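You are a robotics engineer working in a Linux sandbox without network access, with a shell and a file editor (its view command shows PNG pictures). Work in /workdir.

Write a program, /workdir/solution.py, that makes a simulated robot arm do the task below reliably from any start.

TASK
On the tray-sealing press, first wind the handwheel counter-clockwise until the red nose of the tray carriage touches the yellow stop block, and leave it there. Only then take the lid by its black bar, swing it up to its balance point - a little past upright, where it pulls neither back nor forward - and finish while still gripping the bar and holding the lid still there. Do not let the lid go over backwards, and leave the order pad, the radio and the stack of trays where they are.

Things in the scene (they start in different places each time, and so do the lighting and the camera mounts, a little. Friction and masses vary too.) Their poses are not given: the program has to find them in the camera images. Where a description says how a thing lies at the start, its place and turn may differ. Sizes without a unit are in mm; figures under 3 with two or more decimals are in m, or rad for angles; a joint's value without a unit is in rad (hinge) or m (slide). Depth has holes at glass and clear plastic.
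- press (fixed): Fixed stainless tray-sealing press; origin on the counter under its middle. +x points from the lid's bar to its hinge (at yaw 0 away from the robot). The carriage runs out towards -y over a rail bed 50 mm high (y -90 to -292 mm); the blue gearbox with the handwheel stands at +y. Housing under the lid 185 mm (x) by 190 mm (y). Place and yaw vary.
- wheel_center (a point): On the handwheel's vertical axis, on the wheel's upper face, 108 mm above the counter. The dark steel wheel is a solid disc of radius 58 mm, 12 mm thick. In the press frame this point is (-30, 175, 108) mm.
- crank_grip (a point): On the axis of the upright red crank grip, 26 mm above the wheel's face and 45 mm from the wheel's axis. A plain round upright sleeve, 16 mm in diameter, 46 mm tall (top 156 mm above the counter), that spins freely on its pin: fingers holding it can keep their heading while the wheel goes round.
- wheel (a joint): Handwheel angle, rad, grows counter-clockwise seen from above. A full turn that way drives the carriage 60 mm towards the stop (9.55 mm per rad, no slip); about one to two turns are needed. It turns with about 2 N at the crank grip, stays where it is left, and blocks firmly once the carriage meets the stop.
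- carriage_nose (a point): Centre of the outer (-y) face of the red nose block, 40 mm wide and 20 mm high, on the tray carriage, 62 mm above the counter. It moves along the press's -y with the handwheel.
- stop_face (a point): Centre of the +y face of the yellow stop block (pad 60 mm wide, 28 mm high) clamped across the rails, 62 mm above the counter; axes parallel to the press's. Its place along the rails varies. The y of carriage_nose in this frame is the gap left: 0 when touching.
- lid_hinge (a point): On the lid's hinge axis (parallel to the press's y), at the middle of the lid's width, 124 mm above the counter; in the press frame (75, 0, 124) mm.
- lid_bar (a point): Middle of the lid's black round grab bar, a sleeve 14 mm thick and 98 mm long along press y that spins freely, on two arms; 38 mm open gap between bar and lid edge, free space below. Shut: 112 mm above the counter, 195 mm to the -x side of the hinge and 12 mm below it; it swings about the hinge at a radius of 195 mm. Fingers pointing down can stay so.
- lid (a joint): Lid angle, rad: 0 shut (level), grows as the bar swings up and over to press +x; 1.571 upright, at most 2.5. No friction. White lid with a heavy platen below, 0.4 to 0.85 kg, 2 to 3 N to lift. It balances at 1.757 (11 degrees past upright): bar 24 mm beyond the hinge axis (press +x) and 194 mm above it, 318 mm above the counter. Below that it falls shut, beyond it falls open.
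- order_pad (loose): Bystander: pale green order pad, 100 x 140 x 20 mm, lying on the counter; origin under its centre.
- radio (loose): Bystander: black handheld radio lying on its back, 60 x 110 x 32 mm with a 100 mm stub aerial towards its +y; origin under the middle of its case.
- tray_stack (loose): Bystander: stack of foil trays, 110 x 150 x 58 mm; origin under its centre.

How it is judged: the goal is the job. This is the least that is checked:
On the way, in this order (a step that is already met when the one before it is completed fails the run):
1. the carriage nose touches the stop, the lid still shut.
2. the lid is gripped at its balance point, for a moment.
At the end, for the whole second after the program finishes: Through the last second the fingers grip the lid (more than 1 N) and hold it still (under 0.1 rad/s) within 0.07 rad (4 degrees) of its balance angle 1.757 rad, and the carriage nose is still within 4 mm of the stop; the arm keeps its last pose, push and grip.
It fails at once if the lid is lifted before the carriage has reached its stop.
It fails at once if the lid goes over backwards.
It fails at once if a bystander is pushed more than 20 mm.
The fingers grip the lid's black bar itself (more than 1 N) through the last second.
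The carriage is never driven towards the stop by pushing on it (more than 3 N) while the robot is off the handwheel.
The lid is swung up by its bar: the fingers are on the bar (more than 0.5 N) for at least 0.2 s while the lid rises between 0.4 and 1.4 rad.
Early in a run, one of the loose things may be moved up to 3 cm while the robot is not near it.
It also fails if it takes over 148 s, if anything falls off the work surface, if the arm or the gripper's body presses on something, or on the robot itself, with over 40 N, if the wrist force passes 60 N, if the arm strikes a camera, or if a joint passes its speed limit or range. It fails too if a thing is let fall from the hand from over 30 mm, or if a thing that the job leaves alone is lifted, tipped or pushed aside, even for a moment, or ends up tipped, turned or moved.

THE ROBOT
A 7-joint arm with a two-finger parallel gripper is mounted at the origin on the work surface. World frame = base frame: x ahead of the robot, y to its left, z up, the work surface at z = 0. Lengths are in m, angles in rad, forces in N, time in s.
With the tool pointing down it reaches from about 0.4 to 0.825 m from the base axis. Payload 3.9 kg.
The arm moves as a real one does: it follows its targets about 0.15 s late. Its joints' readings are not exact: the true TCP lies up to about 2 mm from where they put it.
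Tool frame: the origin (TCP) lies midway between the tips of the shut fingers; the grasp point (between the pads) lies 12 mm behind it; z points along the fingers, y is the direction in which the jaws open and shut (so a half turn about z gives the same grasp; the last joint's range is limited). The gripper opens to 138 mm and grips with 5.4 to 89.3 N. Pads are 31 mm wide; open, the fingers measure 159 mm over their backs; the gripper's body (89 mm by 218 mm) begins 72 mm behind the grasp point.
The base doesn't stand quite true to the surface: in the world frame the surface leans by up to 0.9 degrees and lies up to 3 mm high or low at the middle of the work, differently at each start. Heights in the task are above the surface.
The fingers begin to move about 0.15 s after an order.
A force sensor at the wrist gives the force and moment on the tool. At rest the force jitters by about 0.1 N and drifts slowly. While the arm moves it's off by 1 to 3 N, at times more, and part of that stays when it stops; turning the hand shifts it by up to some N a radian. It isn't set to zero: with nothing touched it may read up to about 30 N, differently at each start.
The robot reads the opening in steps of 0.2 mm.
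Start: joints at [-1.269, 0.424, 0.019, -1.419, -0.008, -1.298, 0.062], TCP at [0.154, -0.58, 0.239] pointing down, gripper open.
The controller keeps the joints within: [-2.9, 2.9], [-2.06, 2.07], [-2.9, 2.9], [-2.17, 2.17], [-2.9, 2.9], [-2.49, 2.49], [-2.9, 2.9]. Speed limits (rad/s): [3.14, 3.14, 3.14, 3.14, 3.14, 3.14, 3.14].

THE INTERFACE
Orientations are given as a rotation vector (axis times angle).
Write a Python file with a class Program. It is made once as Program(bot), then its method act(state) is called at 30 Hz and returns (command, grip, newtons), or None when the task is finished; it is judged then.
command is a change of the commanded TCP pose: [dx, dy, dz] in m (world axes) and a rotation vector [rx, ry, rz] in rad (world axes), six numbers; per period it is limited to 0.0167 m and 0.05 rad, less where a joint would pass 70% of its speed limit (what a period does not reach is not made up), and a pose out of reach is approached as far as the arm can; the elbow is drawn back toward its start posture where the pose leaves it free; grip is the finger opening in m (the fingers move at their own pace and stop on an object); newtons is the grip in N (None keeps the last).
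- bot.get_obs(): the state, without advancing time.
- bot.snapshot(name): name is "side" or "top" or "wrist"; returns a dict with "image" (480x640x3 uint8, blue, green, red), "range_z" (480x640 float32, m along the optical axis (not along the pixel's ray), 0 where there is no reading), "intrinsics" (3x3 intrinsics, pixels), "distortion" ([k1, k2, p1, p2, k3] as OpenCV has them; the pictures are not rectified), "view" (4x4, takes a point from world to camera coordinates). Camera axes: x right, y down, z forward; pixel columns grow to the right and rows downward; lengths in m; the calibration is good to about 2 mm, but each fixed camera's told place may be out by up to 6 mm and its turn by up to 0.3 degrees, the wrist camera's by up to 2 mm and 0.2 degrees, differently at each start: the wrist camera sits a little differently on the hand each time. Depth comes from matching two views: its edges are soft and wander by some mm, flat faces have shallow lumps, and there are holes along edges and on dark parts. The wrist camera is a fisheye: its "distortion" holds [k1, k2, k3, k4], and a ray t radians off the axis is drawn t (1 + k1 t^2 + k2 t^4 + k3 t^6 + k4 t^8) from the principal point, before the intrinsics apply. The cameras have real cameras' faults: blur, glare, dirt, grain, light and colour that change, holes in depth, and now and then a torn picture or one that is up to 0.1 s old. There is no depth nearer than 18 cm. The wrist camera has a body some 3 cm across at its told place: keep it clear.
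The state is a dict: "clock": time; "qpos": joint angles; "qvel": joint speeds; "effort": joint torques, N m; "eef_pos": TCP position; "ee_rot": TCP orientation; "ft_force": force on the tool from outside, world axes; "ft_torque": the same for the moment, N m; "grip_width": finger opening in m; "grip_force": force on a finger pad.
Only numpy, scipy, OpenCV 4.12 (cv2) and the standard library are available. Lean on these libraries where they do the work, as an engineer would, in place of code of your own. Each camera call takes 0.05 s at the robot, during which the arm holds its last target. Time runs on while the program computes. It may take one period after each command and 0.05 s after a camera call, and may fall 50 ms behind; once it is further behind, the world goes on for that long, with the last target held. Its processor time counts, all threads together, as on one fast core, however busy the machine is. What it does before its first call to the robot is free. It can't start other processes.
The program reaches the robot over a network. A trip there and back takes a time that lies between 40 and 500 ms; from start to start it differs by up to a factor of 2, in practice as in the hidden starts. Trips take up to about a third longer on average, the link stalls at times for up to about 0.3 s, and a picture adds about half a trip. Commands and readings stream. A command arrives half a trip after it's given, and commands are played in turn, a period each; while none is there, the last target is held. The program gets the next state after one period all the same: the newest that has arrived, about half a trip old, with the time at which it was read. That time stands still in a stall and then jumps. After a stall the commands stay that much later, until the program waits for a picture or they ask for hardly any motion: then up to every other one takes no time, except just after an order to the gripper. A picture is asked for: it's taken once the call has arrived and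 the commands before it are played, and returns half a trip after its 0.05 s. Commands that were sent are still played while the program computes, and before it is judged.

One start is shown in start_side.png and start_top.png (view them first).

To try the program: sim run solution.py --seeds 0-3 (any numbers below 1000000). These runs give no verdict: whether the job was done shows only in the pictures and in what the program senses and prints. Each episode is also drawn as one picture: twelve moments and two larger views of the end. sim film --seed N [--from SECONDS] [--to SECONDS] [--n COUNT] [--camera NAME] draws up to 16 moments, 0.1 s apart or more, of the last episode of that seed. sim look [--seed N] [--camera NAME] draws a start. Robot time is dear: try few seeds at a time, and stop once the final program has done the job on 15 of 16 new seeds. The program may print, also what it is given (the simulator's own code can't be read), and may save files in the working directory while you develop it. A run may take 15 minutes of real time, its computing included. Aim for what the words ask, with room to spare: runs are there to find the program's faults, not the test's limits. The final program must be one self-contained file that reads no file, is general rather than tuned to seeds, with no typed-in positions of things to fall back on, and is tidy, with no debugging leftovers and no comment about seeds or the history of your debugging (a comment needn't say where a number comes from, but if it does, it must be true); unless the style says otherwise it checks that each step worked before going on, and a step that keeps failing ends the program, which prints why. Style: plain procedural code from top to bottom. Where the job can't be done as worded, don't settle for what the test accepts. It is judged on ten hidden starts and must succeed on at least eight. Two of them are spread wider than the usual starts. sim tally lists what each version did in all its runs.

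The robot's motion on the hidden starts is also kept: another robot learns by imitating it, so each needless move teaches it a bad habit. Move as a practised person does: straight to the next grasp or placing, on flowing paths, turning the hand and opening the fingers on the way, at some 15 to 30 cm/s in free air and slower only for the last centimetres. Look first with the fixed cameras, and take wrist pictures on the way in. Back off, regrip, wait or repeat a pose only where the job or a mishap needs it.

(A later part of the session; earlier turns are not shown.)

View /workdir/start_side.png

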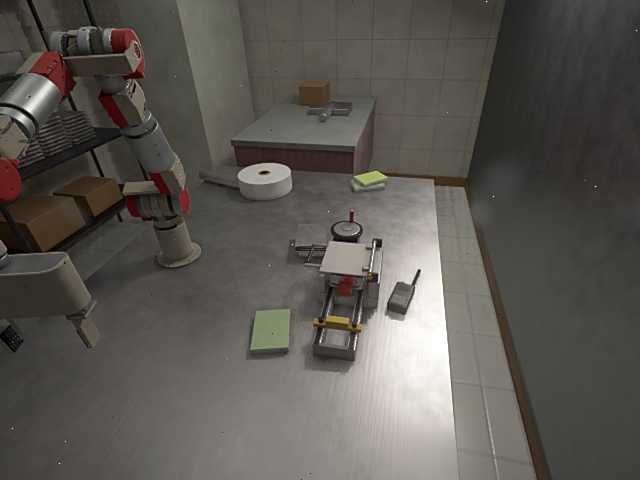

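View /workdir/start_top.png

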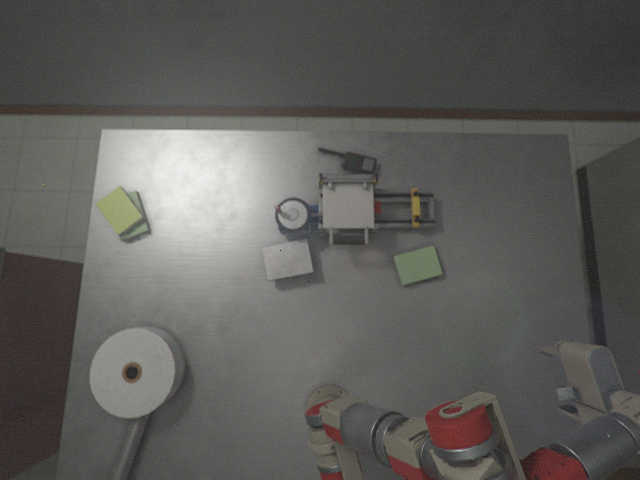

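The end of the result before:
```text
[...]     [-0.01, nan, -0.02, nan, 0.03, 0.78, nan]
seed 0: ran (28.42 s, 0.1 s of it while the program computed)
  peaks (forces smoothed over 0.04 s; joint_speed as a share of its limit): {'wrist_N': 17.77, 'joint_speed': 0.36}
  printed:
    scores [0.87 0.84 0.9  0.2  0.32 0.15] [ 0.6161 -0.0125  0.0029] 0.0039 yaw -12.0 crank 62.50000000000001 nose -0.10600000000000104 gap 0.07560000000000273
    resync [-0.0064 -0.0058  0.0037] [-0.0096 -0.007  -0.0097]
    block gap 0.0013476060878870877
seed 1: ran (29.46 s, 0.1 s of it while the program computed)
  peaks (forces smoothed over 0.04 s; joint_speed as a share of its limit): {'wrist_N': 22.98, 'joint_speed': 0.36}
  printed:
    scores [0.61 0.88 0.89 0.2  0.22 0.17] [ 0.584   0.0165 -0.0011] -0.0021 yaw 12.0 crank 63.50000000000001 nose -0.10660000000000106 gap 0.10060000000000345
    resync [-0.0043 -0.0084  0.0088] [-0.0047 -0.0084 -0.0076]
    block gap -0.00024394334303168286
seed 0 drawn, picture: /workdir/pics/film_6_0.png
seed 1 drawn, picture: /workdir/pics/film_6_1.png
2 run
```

```bash
cd /workdir; cat > plot.py <<'E'
import sys,pickle,glob,cv2,numpy as np
def panel(t,ys,names,w=1500,h=230,lim=None):
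    im=np.full((h,w,3),255,np.uint8); A=np.array(ys); lo,hi=lim or (np.nanmin(A),np.nanmax(A)); hi+=1e-6
    X=lambda t_:(50+(t_-t[0])/(t[-1]-t[0])*(w-60)); Y=lambda v:(h-15-(np.clip(v,lo,hi)-lo)/(hi-lo)*(h-25))
    st=10**np.floor(np.log10((hi-lo)/2)); st*= 2 if (hi-lo)/st>10 else 1
    for v in np.arange(np.ceil(lo/st)*st,hi,st):
        cv2.line(im,(50,int(Y(v))),(w,int(Y(v))),(215,)*3); cv2.putText(im,'%g'%round(v,4),(0,int(Y(v))+4),0,.4,(0,0,0))
    for v in range(int(t[0])+1,int(t[-1])+1):
        cv2.line(im,(int(X(v)),0),(int(X(v)),h-15),(230,)*3); cv2.putText(im,str(v),(int(X(v))-5,h-2),0,.4,(0,0,0))
    for k,(y,n) in enumerate(zip(ys,names)):
        c=[(0,0,220),(0,150,0),(220,0,0),(0,0,0)][k]
        cv2.polylines(im,[np.c_[X(t),Y(y)].astype(np.int32)],False,c,1,cv2.LINE_AA); cv2.putText(im,n,(60+150*k,14),0,.5,c)
    return im
def show(f):
    log,pics,info=pickle.load(open(f,'rb')); P=info['press']; R=P[:3,:3]
    ph=np.array([l[0] for l in log]); g=lambda k:np.array([l[1][k] for l in log])
    t=g('clock'); p=(g('eef_pos')-P[:3,3])@R; F=(g('ft_force')-info['zero'])@R; w=g('grip_width'); gf=g('grip_force')
    i0=np.argmax(ph=='close'); i1=np.argmax(ph=='toBar')+15; i2=np.argmax(ph=='close2')
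    s=slice(i0,i1); r=p[s]-[-.03,.175,.124]; a=np.unwrap(np.arctan2(r[:,1],r[:,0])); e=np.c_[np.cos(a),np.sin(a)]
    Fr=(F[s,:2]*e).sum(1); Ft=F[s,1]*e[:,0]-F[s,0]*e[:,1]
    A=[panel(t[s],[Fr,Ft,F[s,2],gf[s]],['Fr','Ft','Fz','grip']),panel(t[s],[np.hypot(r[:,0],r[:,1])*1e3-45,r[:,2]*1e3,w[s]*1e3-16,(a-info['angle'])*9.549-info['gap']*1e3],['dr','dz','w-16','-gap'],lim=(-5,5)),panel(t[s],[e[:,0],e[:,1]],['cos','sin'],h=90)]
    s=slice(i2,None); r=p[s]+[0,0,.012]-[.075,0,.124]; a=np.arctan2(r[:,2],-r[:,0]); F2=F[s]-F[s][12:18].mean(0)
    A+=[panel(t[s],[-F2[:,0]*np.cos(a)+F2[:,2]*np.sin(a),F2[:,0]*np.sin(a)+F2[:,2]*np.cos(a),F2[:,1],gf[s]],['Fr','Ft','Fy','grip']),panel(t[s],[np.hypot(r[:,0],r[:,2])*1e3-195.4,r[:,1]*1e3,w[s]*1e3-14,a+.0615],['dr','dy','w-14','ang'],lim=(-5,5),h=170)]
    return np.vstack(A)
if __name__=='__main__':
    fs=sys.argv[1:] or sorted(glob.glob('data/r*.pkl'))[-2:]
    print(fs); cv2.imwrite('m.png',np.vstack([show(f) for f in fs]))
E
python3 plot.py
```

View /workdir/m.png

View /workdir/pics/film_6_0.png

```text
['data/r1799223276_4252.pkl', 'data/r1799223276_4253.pkl']
```

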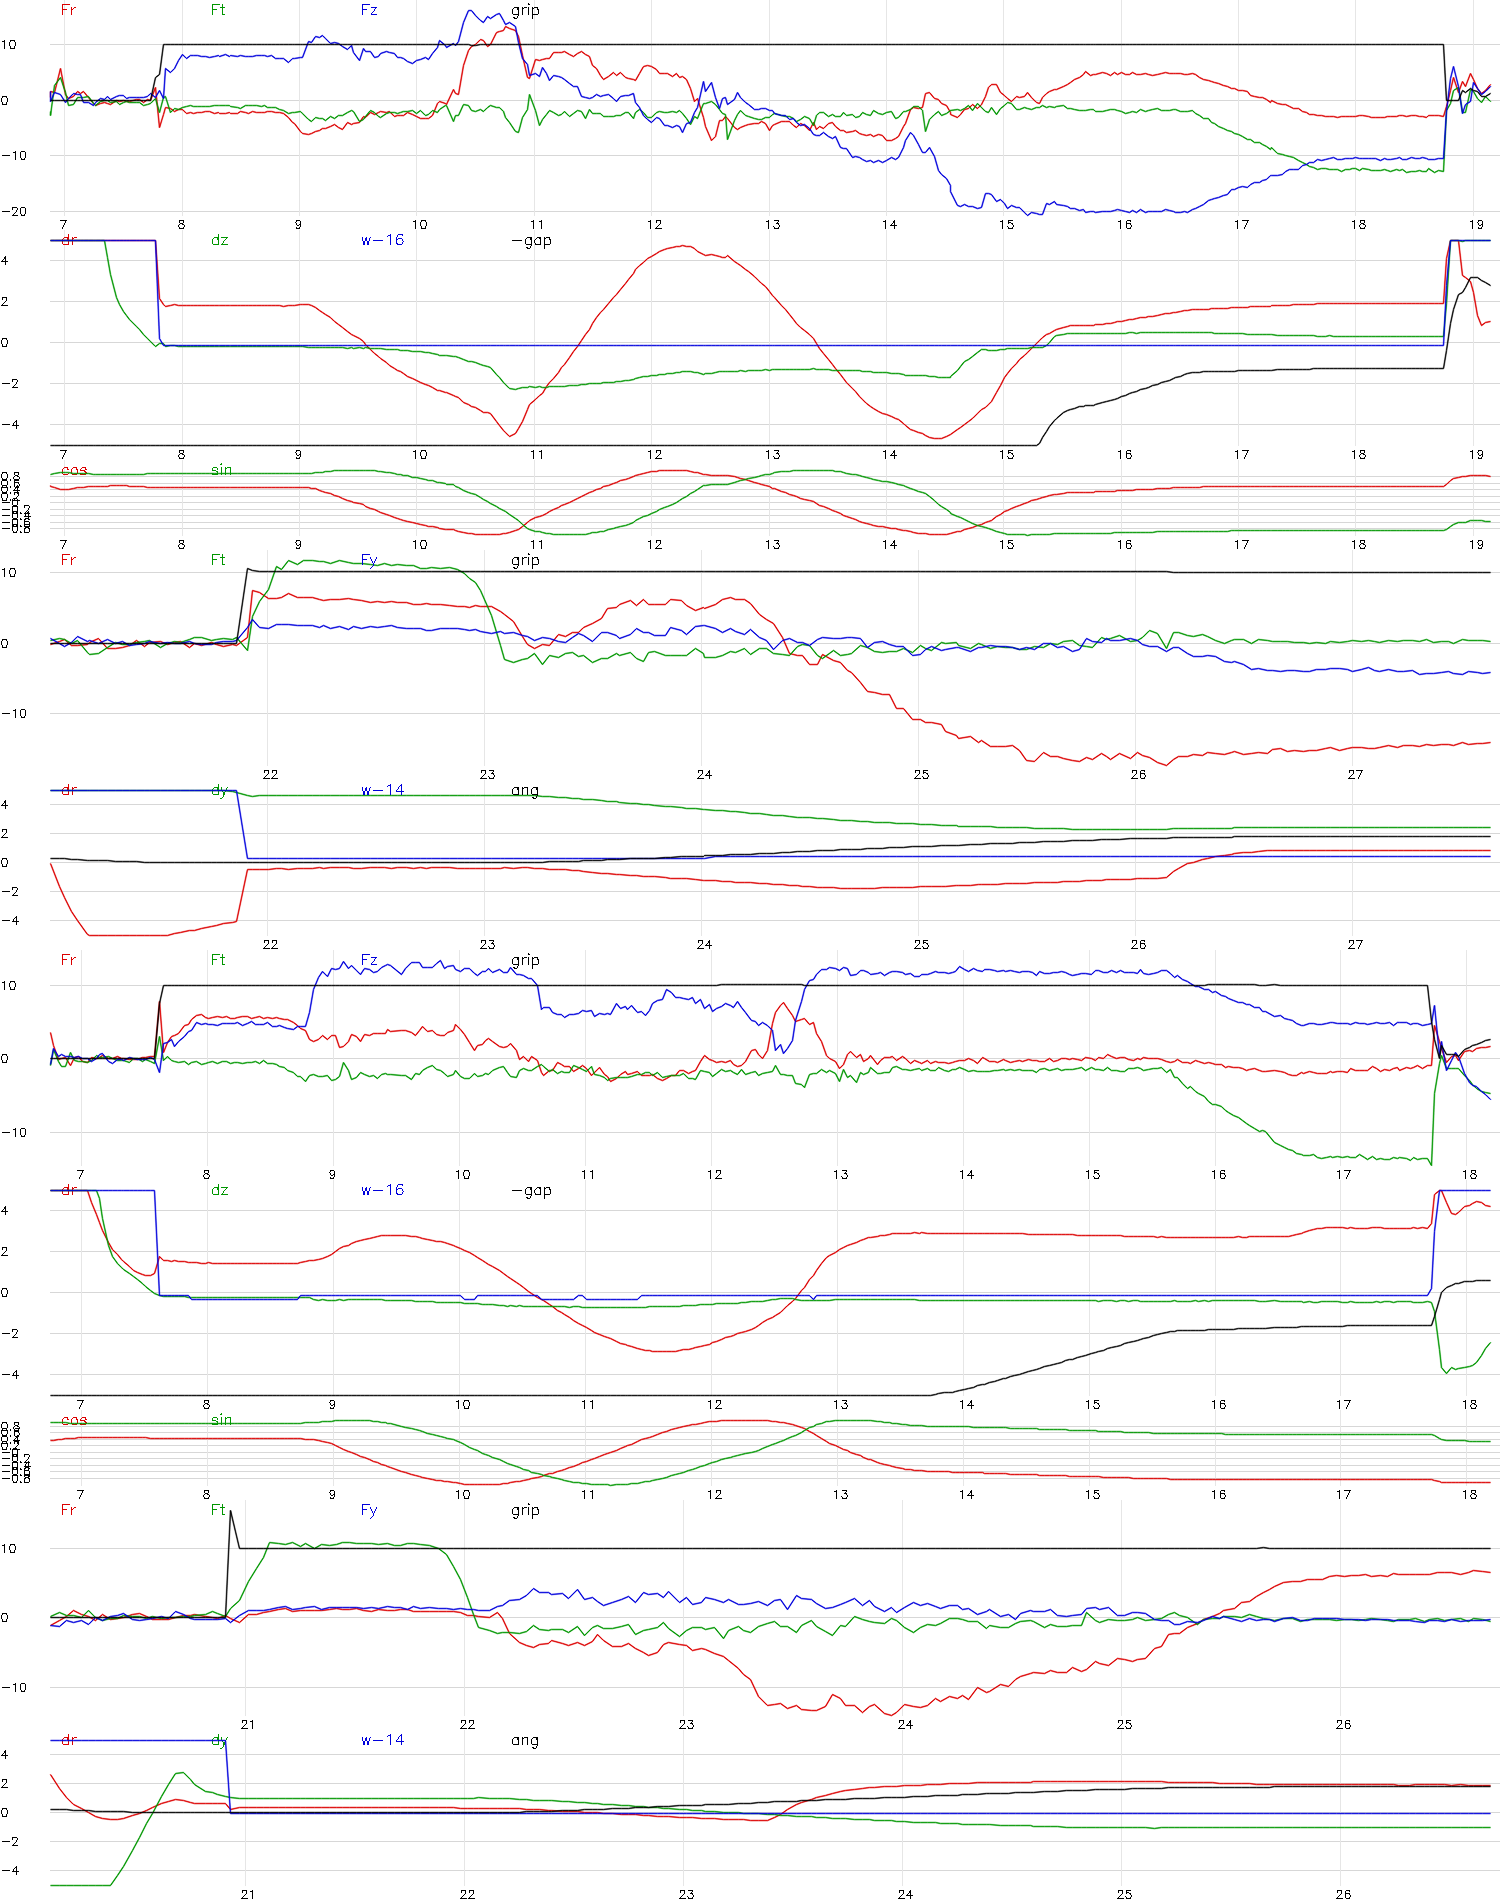

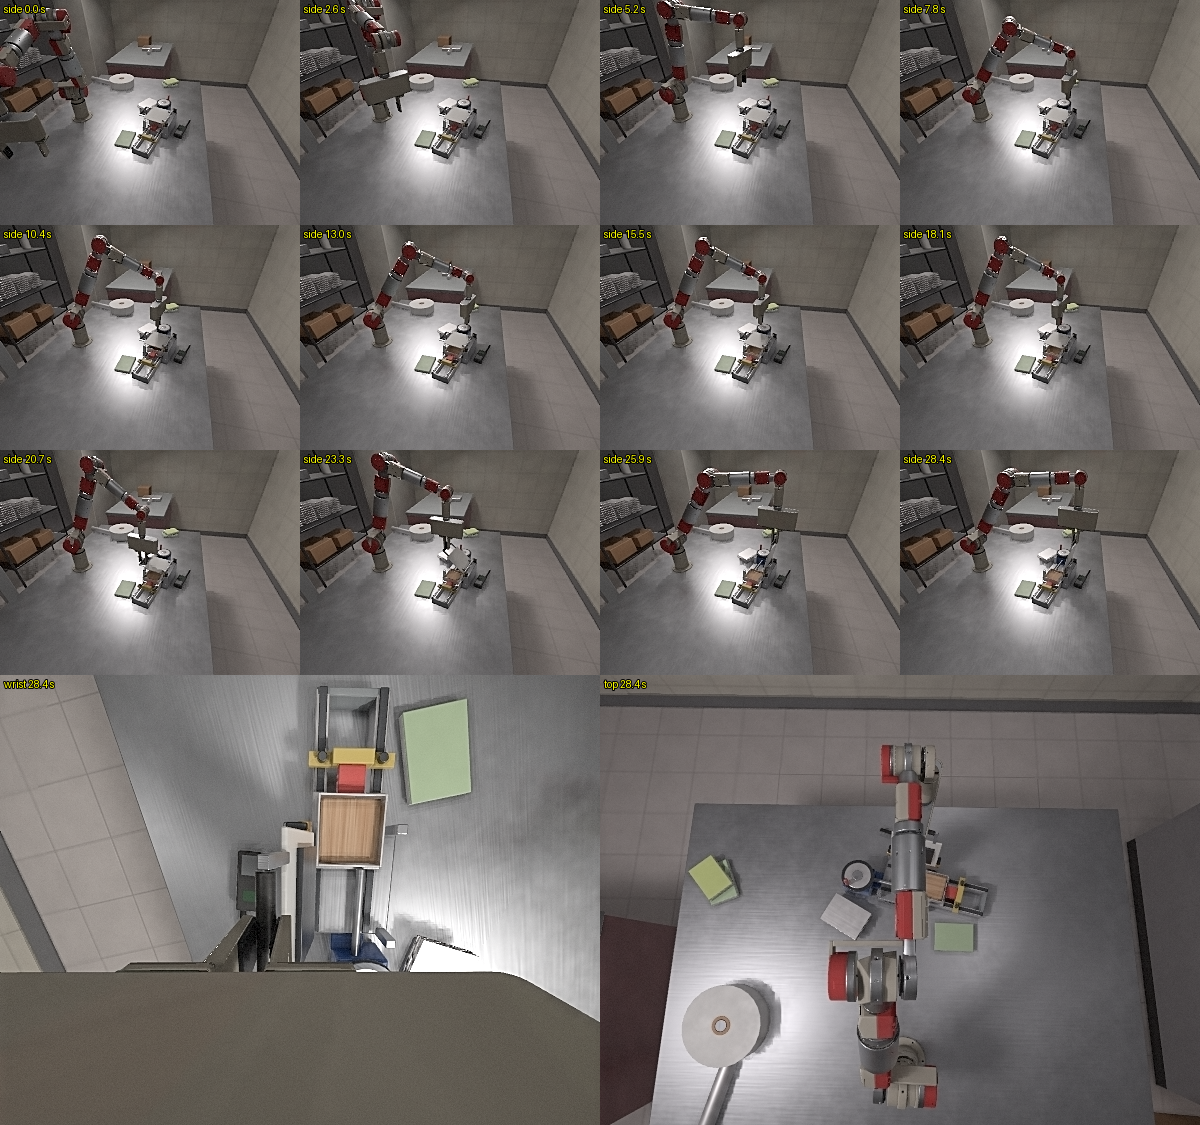

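```bash
cd /workdir; cat > t3.py <<'E'
import pickle,glob,numpy as np,cv2
from plot import panel
from scipy.spatial.transform import Rotation as Ro
np.set_printoptions(precision=1,suppress=True,linewidth=200)
for f in sorted(glob.glob('data/r*.pkl'))[-2:]:
    log,pics,info=pickle.load(open(f,'rb')); P=info['press']; R=P[:3,:3]
    for i,(ph,st,c) in enumerate(log):
        nxt=log[min(i+22,len(log)-1)][0]
        if i%3==0 and ((ph in('close','close2')) or (nxt in ('close','close2')) or (ph=='look' and nxt!='look') or (ph=='toCrank' and log[i-15][0]=='look')):
            print(i,ph,round(st['clock'],2),(c-P[:3,3])@R*1e3,(st['eef_pos']-P[:3,3])@R*1e3,(st['ft_force']-info['zero'])@R,round(st['grip_width']*1e3,1),st['qpos'][[0,2,4]]*100)
E
python3 t3.py
```

```text
81 look 3.35 [-99.5 -37.4 322.8] [-223.3 -150.1  303.1] [-1.3 -1.5 -0.3] 49.9 [-62.6  31.   -1.6]
84 look 3.46 [-93.2 -31.2 324.3] [-202.8 -129.5  309.2] [ 0.2 -0.3  1.4] 49.9 [-57.8  32.8  -1.9]
87 look 3.55 [-90.  -28.1 325. ] [-185.4 -112.7  313.4] [-0.   0.4 -0.4] 49.9 [-53.7  34.3  -2.3]
90 look 3.66 [-89.  -27.2 325.2] [-165.1  -93.2  318.2] [ 0.2 -0.2 -0.8] 49.9 [-48.8  35.8  -2.9]
93 look 3.73 [-89.  -27.1 325.2] [-151.4  -79.9  321.3] [1.1 0.1 0. ] 49.9 [-45.4  36.7  -3.4]
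96 look 3.86 [-89.  -27.1 325.2] [-130.3  -58.3  326. ] [ 0.3  0.2 -0.2] 49.9 [-39.9  37.7  -4.3]
99 look 3.95 [-89.  -27.1 325.2] [-116.7  -43.4  328.8] [-0.4  2.1 -1.8] 49.9 [-36.2  38.2  -4.6]
102 toCrank 4.04 [-95.2 -34.3 333.9] [-106.   -35.9  331. ] [0.9 0.6 0.5] 49.9 [-33.6  38.1  -5.2]
105 toCrank 4.95 [-94.6 -32.6 333.1] [-93.7 -32.  333.9] [ 0.1 -0.7  0.4] 49.9 [-25.1  30.6  -5.2]
108 toCrank 5.08 [-92.2 -25.6 330. ] [-92.3 -29.6 334. ] [0.3 0.1 0.5] 49.9 [-24.6  30.6  -5.2]
111 toCrank 5.17 [-87.4 -11.4 323.7] [-91.6 -28.5 334. ] [ 0.4 -0.3  0.8] 49.9 [-24.3  30.6  -5.2]
114 toCrank 5.27 [-80.4   9.  314.5] [-91.2 -27.9 334. ] [0.6 0.2 0.6] 49.9 [-24.2  30.6  -5.1]
141 toCrank 6.17 [-12.1 208.9 198.6] [-56.7  60.7 294.3] [ 0.1 -0.2  1. ] 49.9 [-5.1 29.7 -6.1]
144 toCrank 6.28 [ -9.9 215.3 176.3] [-48.7  83.9 282.9] [ 0.4 -0.1  1.5] 49.9 [-0.7 30.1 -6.8]
147 toCrank 6.37 [ -9.9 215.3 156.2] [-41.4 105.1 272.1] [-0.1  0.3 -0.6] 49.9 [ 3.3 30.4 -7.5]
150 toCrank 6.47 [ -9.9 215.3 141.1] [-32.8 129.9 258.9] [ 1.1 -0.8 -0.4] 49.9 [ 8.1 30.7 -8.4]
153 toCrank 6.58 [ -9.9 215.3 131.2] [-25.2 152.4 245.8] [-0.6  0.6  1.9] 49.9 [12.4 30.7 -9.3]
156 toCrank 6.67 [ -9.9 215.3 126. ] [-18.4 174.7 231.2] [-0.6 -1.2  0.8] 49.9 [ 16.5  30.7 -10.2]
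159 toCrank 6.76 [ -9.9 215.3 124.2] [-12.9 193.4 218. ] [ 0.8 -0.6  1.5] 49.9 [ 19.9  30.7 -10.9]
162 close 6.88 [ -9.9 215.3 124. ] [ -3.8 219.3 197.6] [ 1.9 -0.6  1.6] 49.9 [ 24.6  30.2 -11.8]
165 close 6.97 [ -9.9 215.3 124. ] [ -2.7 236.8 178.5] [-1.5  6.9  1.1] 49.9 [ 26.8  30.6 -11.8]
168 close 7.08 [ -9.9 215.3 124. ] [ -1.9 233.2 157.8] [0.9 0.2 1.3] 49.9 [ 28.1  28.4 -12.3]
171 close 7.16 [ -9.9 215.3 124. ] [ -1.7 228.2 145.4] [ 0.3  1.5 -0.4] 49.9 [ 28.9  26.4 -12.3]
174 close 7.27 [ -9.9 215.3 124. ] [ -2.5 223.5 133.9] [ 0.4 -1.3 -0.3] 49.9 [ 29.3  25.1 -12.4]
177 close 7.37 [ -9.9 215.3 124. ] [ -3.5 220.2 128.2] [-0.3 -0.5  0.7] 49.9 [ 29.7  23.9 -12.4]
180 close 7.47 [ -9.9 215.3 124. ] [ -3.9 218.6 125.8] [ 0.6 -0.7  0.9] 49.9 [ 30.3  22.9 -12.2]
183 close 7.55 [ -9.9 215.3 124. ] [ -4.3 218.6 125.1] [ 0.3 -0.5  0.6] 49.9 [ 30.8  22.2 -11.8]
186 close 7.67 [ -9.9 215.3 124. ] [ -5.5 219.5 124.4] [ 0.6 -0.8  0.6] 47.0 [ 31.8  21.1 -11.2]
189 close 7.78 [ -9.9 215.3 124. ] [ -6.6 220.2 123.8] [0.8 2.2 0.5] 24.9 [ 32.5  20.3 -10.9]
192 close 7.86 [ -9.9 215.3 124. ] [ -8.4 216.4 123.8] [-1.3 -0.8  5.7] 15.8 [ 32.5  19.5 -10.5]
195 close 7.97 [ -9.9 215.3 124. ] [ -7.8 216.2 123.8] [ 0.6 -2.3  7.1] 15.8 [ 33.2  18.8 -10.5]
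564 toBar 20.27 [-120.    -0.   162.2] [-40.7  97.7 208.5] [2.7 0.8 0.5] 36.0 [ 38.9 -17.2   5.6]
567 toBar 20.37 [-120.    -0.   143.7] [-53.4  82.8 209.3] [ 0.5 -1.6  1.5] 36.0 [ 39.  -20.6   6.5]
570 toBar 20.48 [-120.    -0.   127.9] [-67.   66.8 209. ] [ 0.9 -1.2 -0.3] 36.0 [ 38.9 -24.2   7.3]
573 toBar 20.57 [-120.    -0.   115.6] [-79.4  51.8 207.2] [-0.4 -1.6  0.8] 36.0 [ 38.6 -27.2   7.9]
576 toBar 20.68 [-120.    -0.   107.1] [-91.4  36.7 202.9] [-0.5 -0.7  1.7] 36.0 [ 37.8 -29.9   8.4]
579 toBar 20.77 [-120.    -0.   102.3] [-101.6   24.   195.2] [ 0.2 -1.3  1.1] 36.0 [ 36.7 -31.8   9. ]
582 toBar 20.87 [-120.    -0.   100.3] [-111.2   12.8  182.9] [-3.  -2.3  2.9] 36.0 [ 35.  -32.9   9.7]
585 toBar 20.98 [-120.   -0.  100.] [-114.4    7.   164.3] [-0.4 -0.7  0.8] 36.0 [ 33.7 -33.   10.5]
588 close2 21.07 [-120.   -0.  100.] [-114.5    7.8  148.4] [-0.3 -1.2  0.8] 36.0 [ 33.3 -32.4  11.1]
591 close2 21.18 [-120.   -0.  100.] [-114.4    8.6  131.9] [ 0.1 -0.6 -1. ] 36.0 [ 32.5 -31.3  11.6]
594 close2 21.27 [-120.   -0.  100.] [-114.2    8.8  120.8] [ 0.8 -0.2 -0.4] 36.0 [ 31.7 -30.4  11.8]
597 close2 21.37 [-120.   -0.  100.] [-114.3    8.4  111.2] [ 0.4 -1.2  0.1] 36.0 [ 30.8 -29.4  11.9]
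600 close2 21.46 [-120.   -0.  100.] [-114.8    7.3  105.5] [ 0.  -0.6  0.6] 36.0 [ 30.  -28.7  11.8]
603 close2 21.57 [-120.   -0.  100.] [-115.2    6.7  102. ] [-0.1 -0.8  0.4] 36.0 [ 29.1 -27.9  11.8]
606 close2 21.67 [-120.   -0.  100.] [-115.4    5.8  101. ] [ 0.1 -0.9  1. ] 36.0 [ 28.5 -27.4  11.5]
609 close2 21.77 [-120.   -0.  100.] [-115.7    5.1  100.3] [ 0.2 -0.8  0.8] 36.0 [ 28.  -26.8  11.2]
612 close2 21.86 [-120.   -0.  100.] [-115.9    4.8   99.7] [ 0.3 -0.5  1.1] 23.1 [ 27.6 -26.3  10.8]
615 close2 21.97 [-120.   -0.  100.] [-119.5    4.6   98.5] [-7.4  1.4  5.6] 14.3 [ 27.  -25.8  10.6]
618 close2 22.07 [-120.   -0.  100.] [-119.5    4.6   98.4] [-7.1  1.8 10.2] 14.3 [ 26.7 -25.4  10.4]
621 close2 22.17 [-120.   -0.  100.] [-119.5    4.6   98. ] [-7.1  1.6 11.4] 14.3 [ 26.4 -25.   10.1]
81 look 3.27 [-101.3  -46.9  330.1] [-158.9 -185.2  312.4] [ 0.5 -0.1  1.3] 49.9 [-56.2  30.2  -1.8]
84 look 3.38 [-98.  -37.6 331.6] [-150.4 -160.3  316.8] [-0.5 -1.2 -0.5] 49.9 [-51.8  31.9  -2.2]
87 look 3.48 [-96.3 -32.6 332.4] [-141.8 -135.5  321. ] [ 0.1  0.2 -0.6] 49.9 [-47.4  33.4  -2.8]
90 look 3.58 [-95.7 -30.8 332.7] [-133.4 -111.1  325. ] [ 0.7 -0.4 -0.1] 49.9 [-43.   34.7  -3.4]
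93 look 3.67 [-95.6 -30.7 332.7] [-125.6  -88.6  328.7] [-0.7 -0.5  0.1] 49.9 [-38.9  35.8  -4.1]
96 look 3.77 [-95.6 -30.7 332.7] [-118.   -69.2  331.8] [ 0.5 -0.2  0.8] 49.9 [-35.2  36.4  -4.7]
99 look 3.88 [-95.6 -30.7 332.7] [-112.   -54.1  334.3] [0.7 1.1 0.3] 49.9 [-32.1  36.5  -5.2]
102 look 3.98 [-95.6 -30.7 332.7] [-107.7  -43.2  336. ] [-0.   0.1  0.3] 49.9 [-29.7  36.4  -5.6]
105 toCrank 4.78 [-100.2  -37.   336.1] [-100.5  -37.7  336.4] [-0.1 -0.4  0.1] 49.9 [-22.6  29.4  -5.3]
108 toCrank 4.88 [-98.4 -32.1 333.9] [-100.5  -37.6  336.4] [-0.  -0.3 -0.1] 49.9 [-22.6  29.4  -5.3]
111 toCrank 4.98 [-94.2 -20.4 328.7] [-100.5  -37.5  336.5] [ 0.   0.  -0.2] 49.9 [-22.6  29.4  -5.2]
114 toCrank 5.08 [-87.5  -2.  320.3] [-100.5  -37.5  336.5] [ 0.1 -0.2 -0.1] 49.9 [-22.6  29.4  -5.2]
117 toCrank 5.18 [-79.4  20.6 309.9] [-100.5  -37.4  336.5] [ 0.1 -0.  -0.2] 49.9 [-22.6  29.4  -5.2]
144 toCrank 6.08 [ -9.5 214.1 188.7] [-55.5  81.1 277.1] [-0.1  0.9 -0.1] 49.9 [-0.4 27.9 -9.7]
147 toCrank 6.17 [ -9.2 214.9 166.4] [-48.1 102.8 266.2] [-0.8 -0.9  2. ] 49.9 [  2.9  27.9 -10.6]
150 toCrank 6.28 [ -9.2 214.9 148.5] [-39.7 128.6 252.7] [-1.7 -0.9  0.6] 49.9 [  6.7  27.9 -11.6]
153 toCrank 6.38 [ -9.2 214.9 135.9] [-31.5 151.7 239.6] [ 0.  -0.7  0.3] 49.9 [  9.8  27.9 -12.6]
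156 toCrank 6.48 [ -9.2 214.9 128.3] [-23.5 174.9 225.3] [-1.1 -1.1  0.3] 49.9 [ 12.8  27.9 -13.5]
159 toCrank 6.58 [ -9.2 214.9 124.8] [-16.2 195.8 210.6] [-0.  -0.2  0.7] 49.9 [ 15.4  27.8 -14.3]
162 toCrank 6.67 [ -9.2 214.9 124. ] [-12.9 212.7 192.9] [ 2.9  0.6 -0.2] 49.9 [ 17.4  27.8 -14.8]
165 close 6.78 [ -9.2 214.9 124. ] [ -9.7 225.5 174. ] [-0.4  2.1  1.4] 49.9 [ 18.9  27.3 -14.8]
168 close 6.88 [ -9.2 214.9 124. ] [ -7.5 223.6 155.8] [ 1.  -0.3  0.3] 49.9 [ 19.5  25.8 -14.8]
171 close 6.97 [ -9.2 214.9 124. ] [ -6.6 221.5 142.1] [0.5 0.1 0.3] 49.9 [ 20.   24.6 -14.8]
174 close 7.08 [ -9.2 214.9 124. ] [ -7.7 219.1 131.8] [ 0.3  0.1 -0.4] 49.9 [ 20.5  23.5 -14.5]
177 close 7.17 [ -9.2 214.9 124. ] [ -8.1 217.8 127.6] [0.  0.5 0.7] 49.9 [ 20.8  22.8 -14.2]
180 close 7.28 [ -9.2 214.9 124. ] [ -8.5 216.6 125.4] [ 0.4  0.1 -0.1] 49.9 [ 21.2  21.9 -13.7]
183 close 7.38 [ -9.2 214.9 124. ] [ -8.7 216.  124.9] [ 0.4 -0.3  0.2] 49.9 [ 21.5  21.2 -13.4]
186 close 7.48 [ -9.2 214.9 124. ] [ -9.2 215.9 124.4] [ 0.4  0.  -0. ] 45.6 [ 21.9  20.7 -13. ]
189 close 7.58 [ -9.2 214.9 124. ] [-10.1 216.4 123.9] [ 0.7  0.  -0.1] 22.6 [ 22.2  20.2 -12.6]
192 close 7.68 [ -9.2 214.9 124. ] [-10.3 217.2 123.8] [0.6 2.1 2.3] 15.8 [ 22.6  19.7 -12.2]
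195 close 7.77 [ -9.2 214.9 124. ] [-10.3 217.2 123.8] [1.9 2.9 2.4] 15.8 [ 22.9  19.2 -11.9]
198 close 7.88 [ -9.2 214.9 124. ] [-10.3 217.1 123.8] [2.8 4.7 3.9] 15.7 [ 23.2  18.6 -11.6]
543 toBar 19.37 [-120.     0.   160.4] [-96.1  90.4 210.7] [ 0.5  0.2 -1.3] 36.0 [ 37.3 -18.9   7.3]
546 toBar 19.47 [-120.     0.   142.1] [-101.1   71.3  210.4] [-0.7 -0.7 -0.4] 36.0 [ 37.3 -22.2   8.3]
549 toBar 19.58 [-120.     0.   126.6] [-107.3   50.   208.5] [ 1.5  0.7 -0.3] 36.0 [ 37.  -25.8   9.4]
552 toBar 19.68 [-120.     0.   114.6] [-112.1   31.3  204.6] [-0.1  1.1 -0.9] 36.0 [ 36.4 -28.4  10.1]
555 toBar 19.78 [-120.     0.   106.5] [-116.4   13.8  196.9] [ 0.9 -0.3  0.6] 36.0 [ 35.3 -30.4  10.7]
558 toBar 19.88 [-120.    0.  102.] [-120.5   -0.1  184.4] [-1.8 -1.5 -0.4] 36.0 [ 33.8 -31.4  11.5]
561 toBar 19.98 [-120.     0.   100.3] [-119.3   -8.2  170.1] [ 2.1 -4.  -0.1] 36.0 [ 32.5 -31.6  11.9]
564 toBar 20.08 [-120.    0.  100.] [-119.7   -8.8  151.4] [ 0.9 -0.2 -1.3] 36.0 [ 31.8 -31.   12.7]
567 close2 20.18 [-120.    0.  100.] [-120.    -8.5  135.8] [ 0.9 -0.2 -0. ] 36.0 [ 31.1 -30.   13.1]
570 close2 20.28 [-120.    0.  100.] [-120.    -7.7  123.3] [ 0.9 -0.8  0.8] 36.0 [ 30.3 -28.9  13.4]
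573 close2 20.38 [-120.    0.  100.] [-119.9   -5.2  112.8] [ 1.3  0.4 -0.4] 36.0 [ 29.7 -27.7  13.6]
576 close2 20.48 [-120.    0.  100.] [-120.1   -2.6  106. ] [ 0.6  0.  -0.2] 36.0 [ 29.3 -26.7  13.6]
579 close2 20.57 [-120.    0.  100.] [-120.5   -0.1  102.7] [ 1.2  0.2 -0.1] 36.0 [ 29.  -25.8  13.6]
582 close2 20.68 [-120.    0.  100.] [-121.     2.7  101. ] [ 1.   1.2 -0.3] 36.0 [ 28.8 -25.   13.4]
585 close2 20.77 [-120.    0.  100.] [-120.7    2.   100.3] [ 0.5 -0.1  0.1] 36.0 [ 28.3 -24.4  13. ]
588 close2 20.88 [-120.    0.  100.] [-120.6    1.3   99.5] [1.1 0.  0.3] 26.8 [ 27.7 -23.8  12.6]
591 close2 20.98 [-120.    0.  100.] [-120.3    1.    99.1] [1.5 0.5 2.3] 13.9 [ 27.2 -23.2  12.3]
594 close2 21.08 [-120.    0.  100.] [-120.3    1.    98.9] [-0.2  1.2  8.2] 13.9 [ 26.7 -22.5  11.9]
597 close2 21.18 [-120.    0.  100.] [-120.3    1.    98.9] [-1.   1.8 10.2] 13.9 [ 26.3 -22.   11.6]
```

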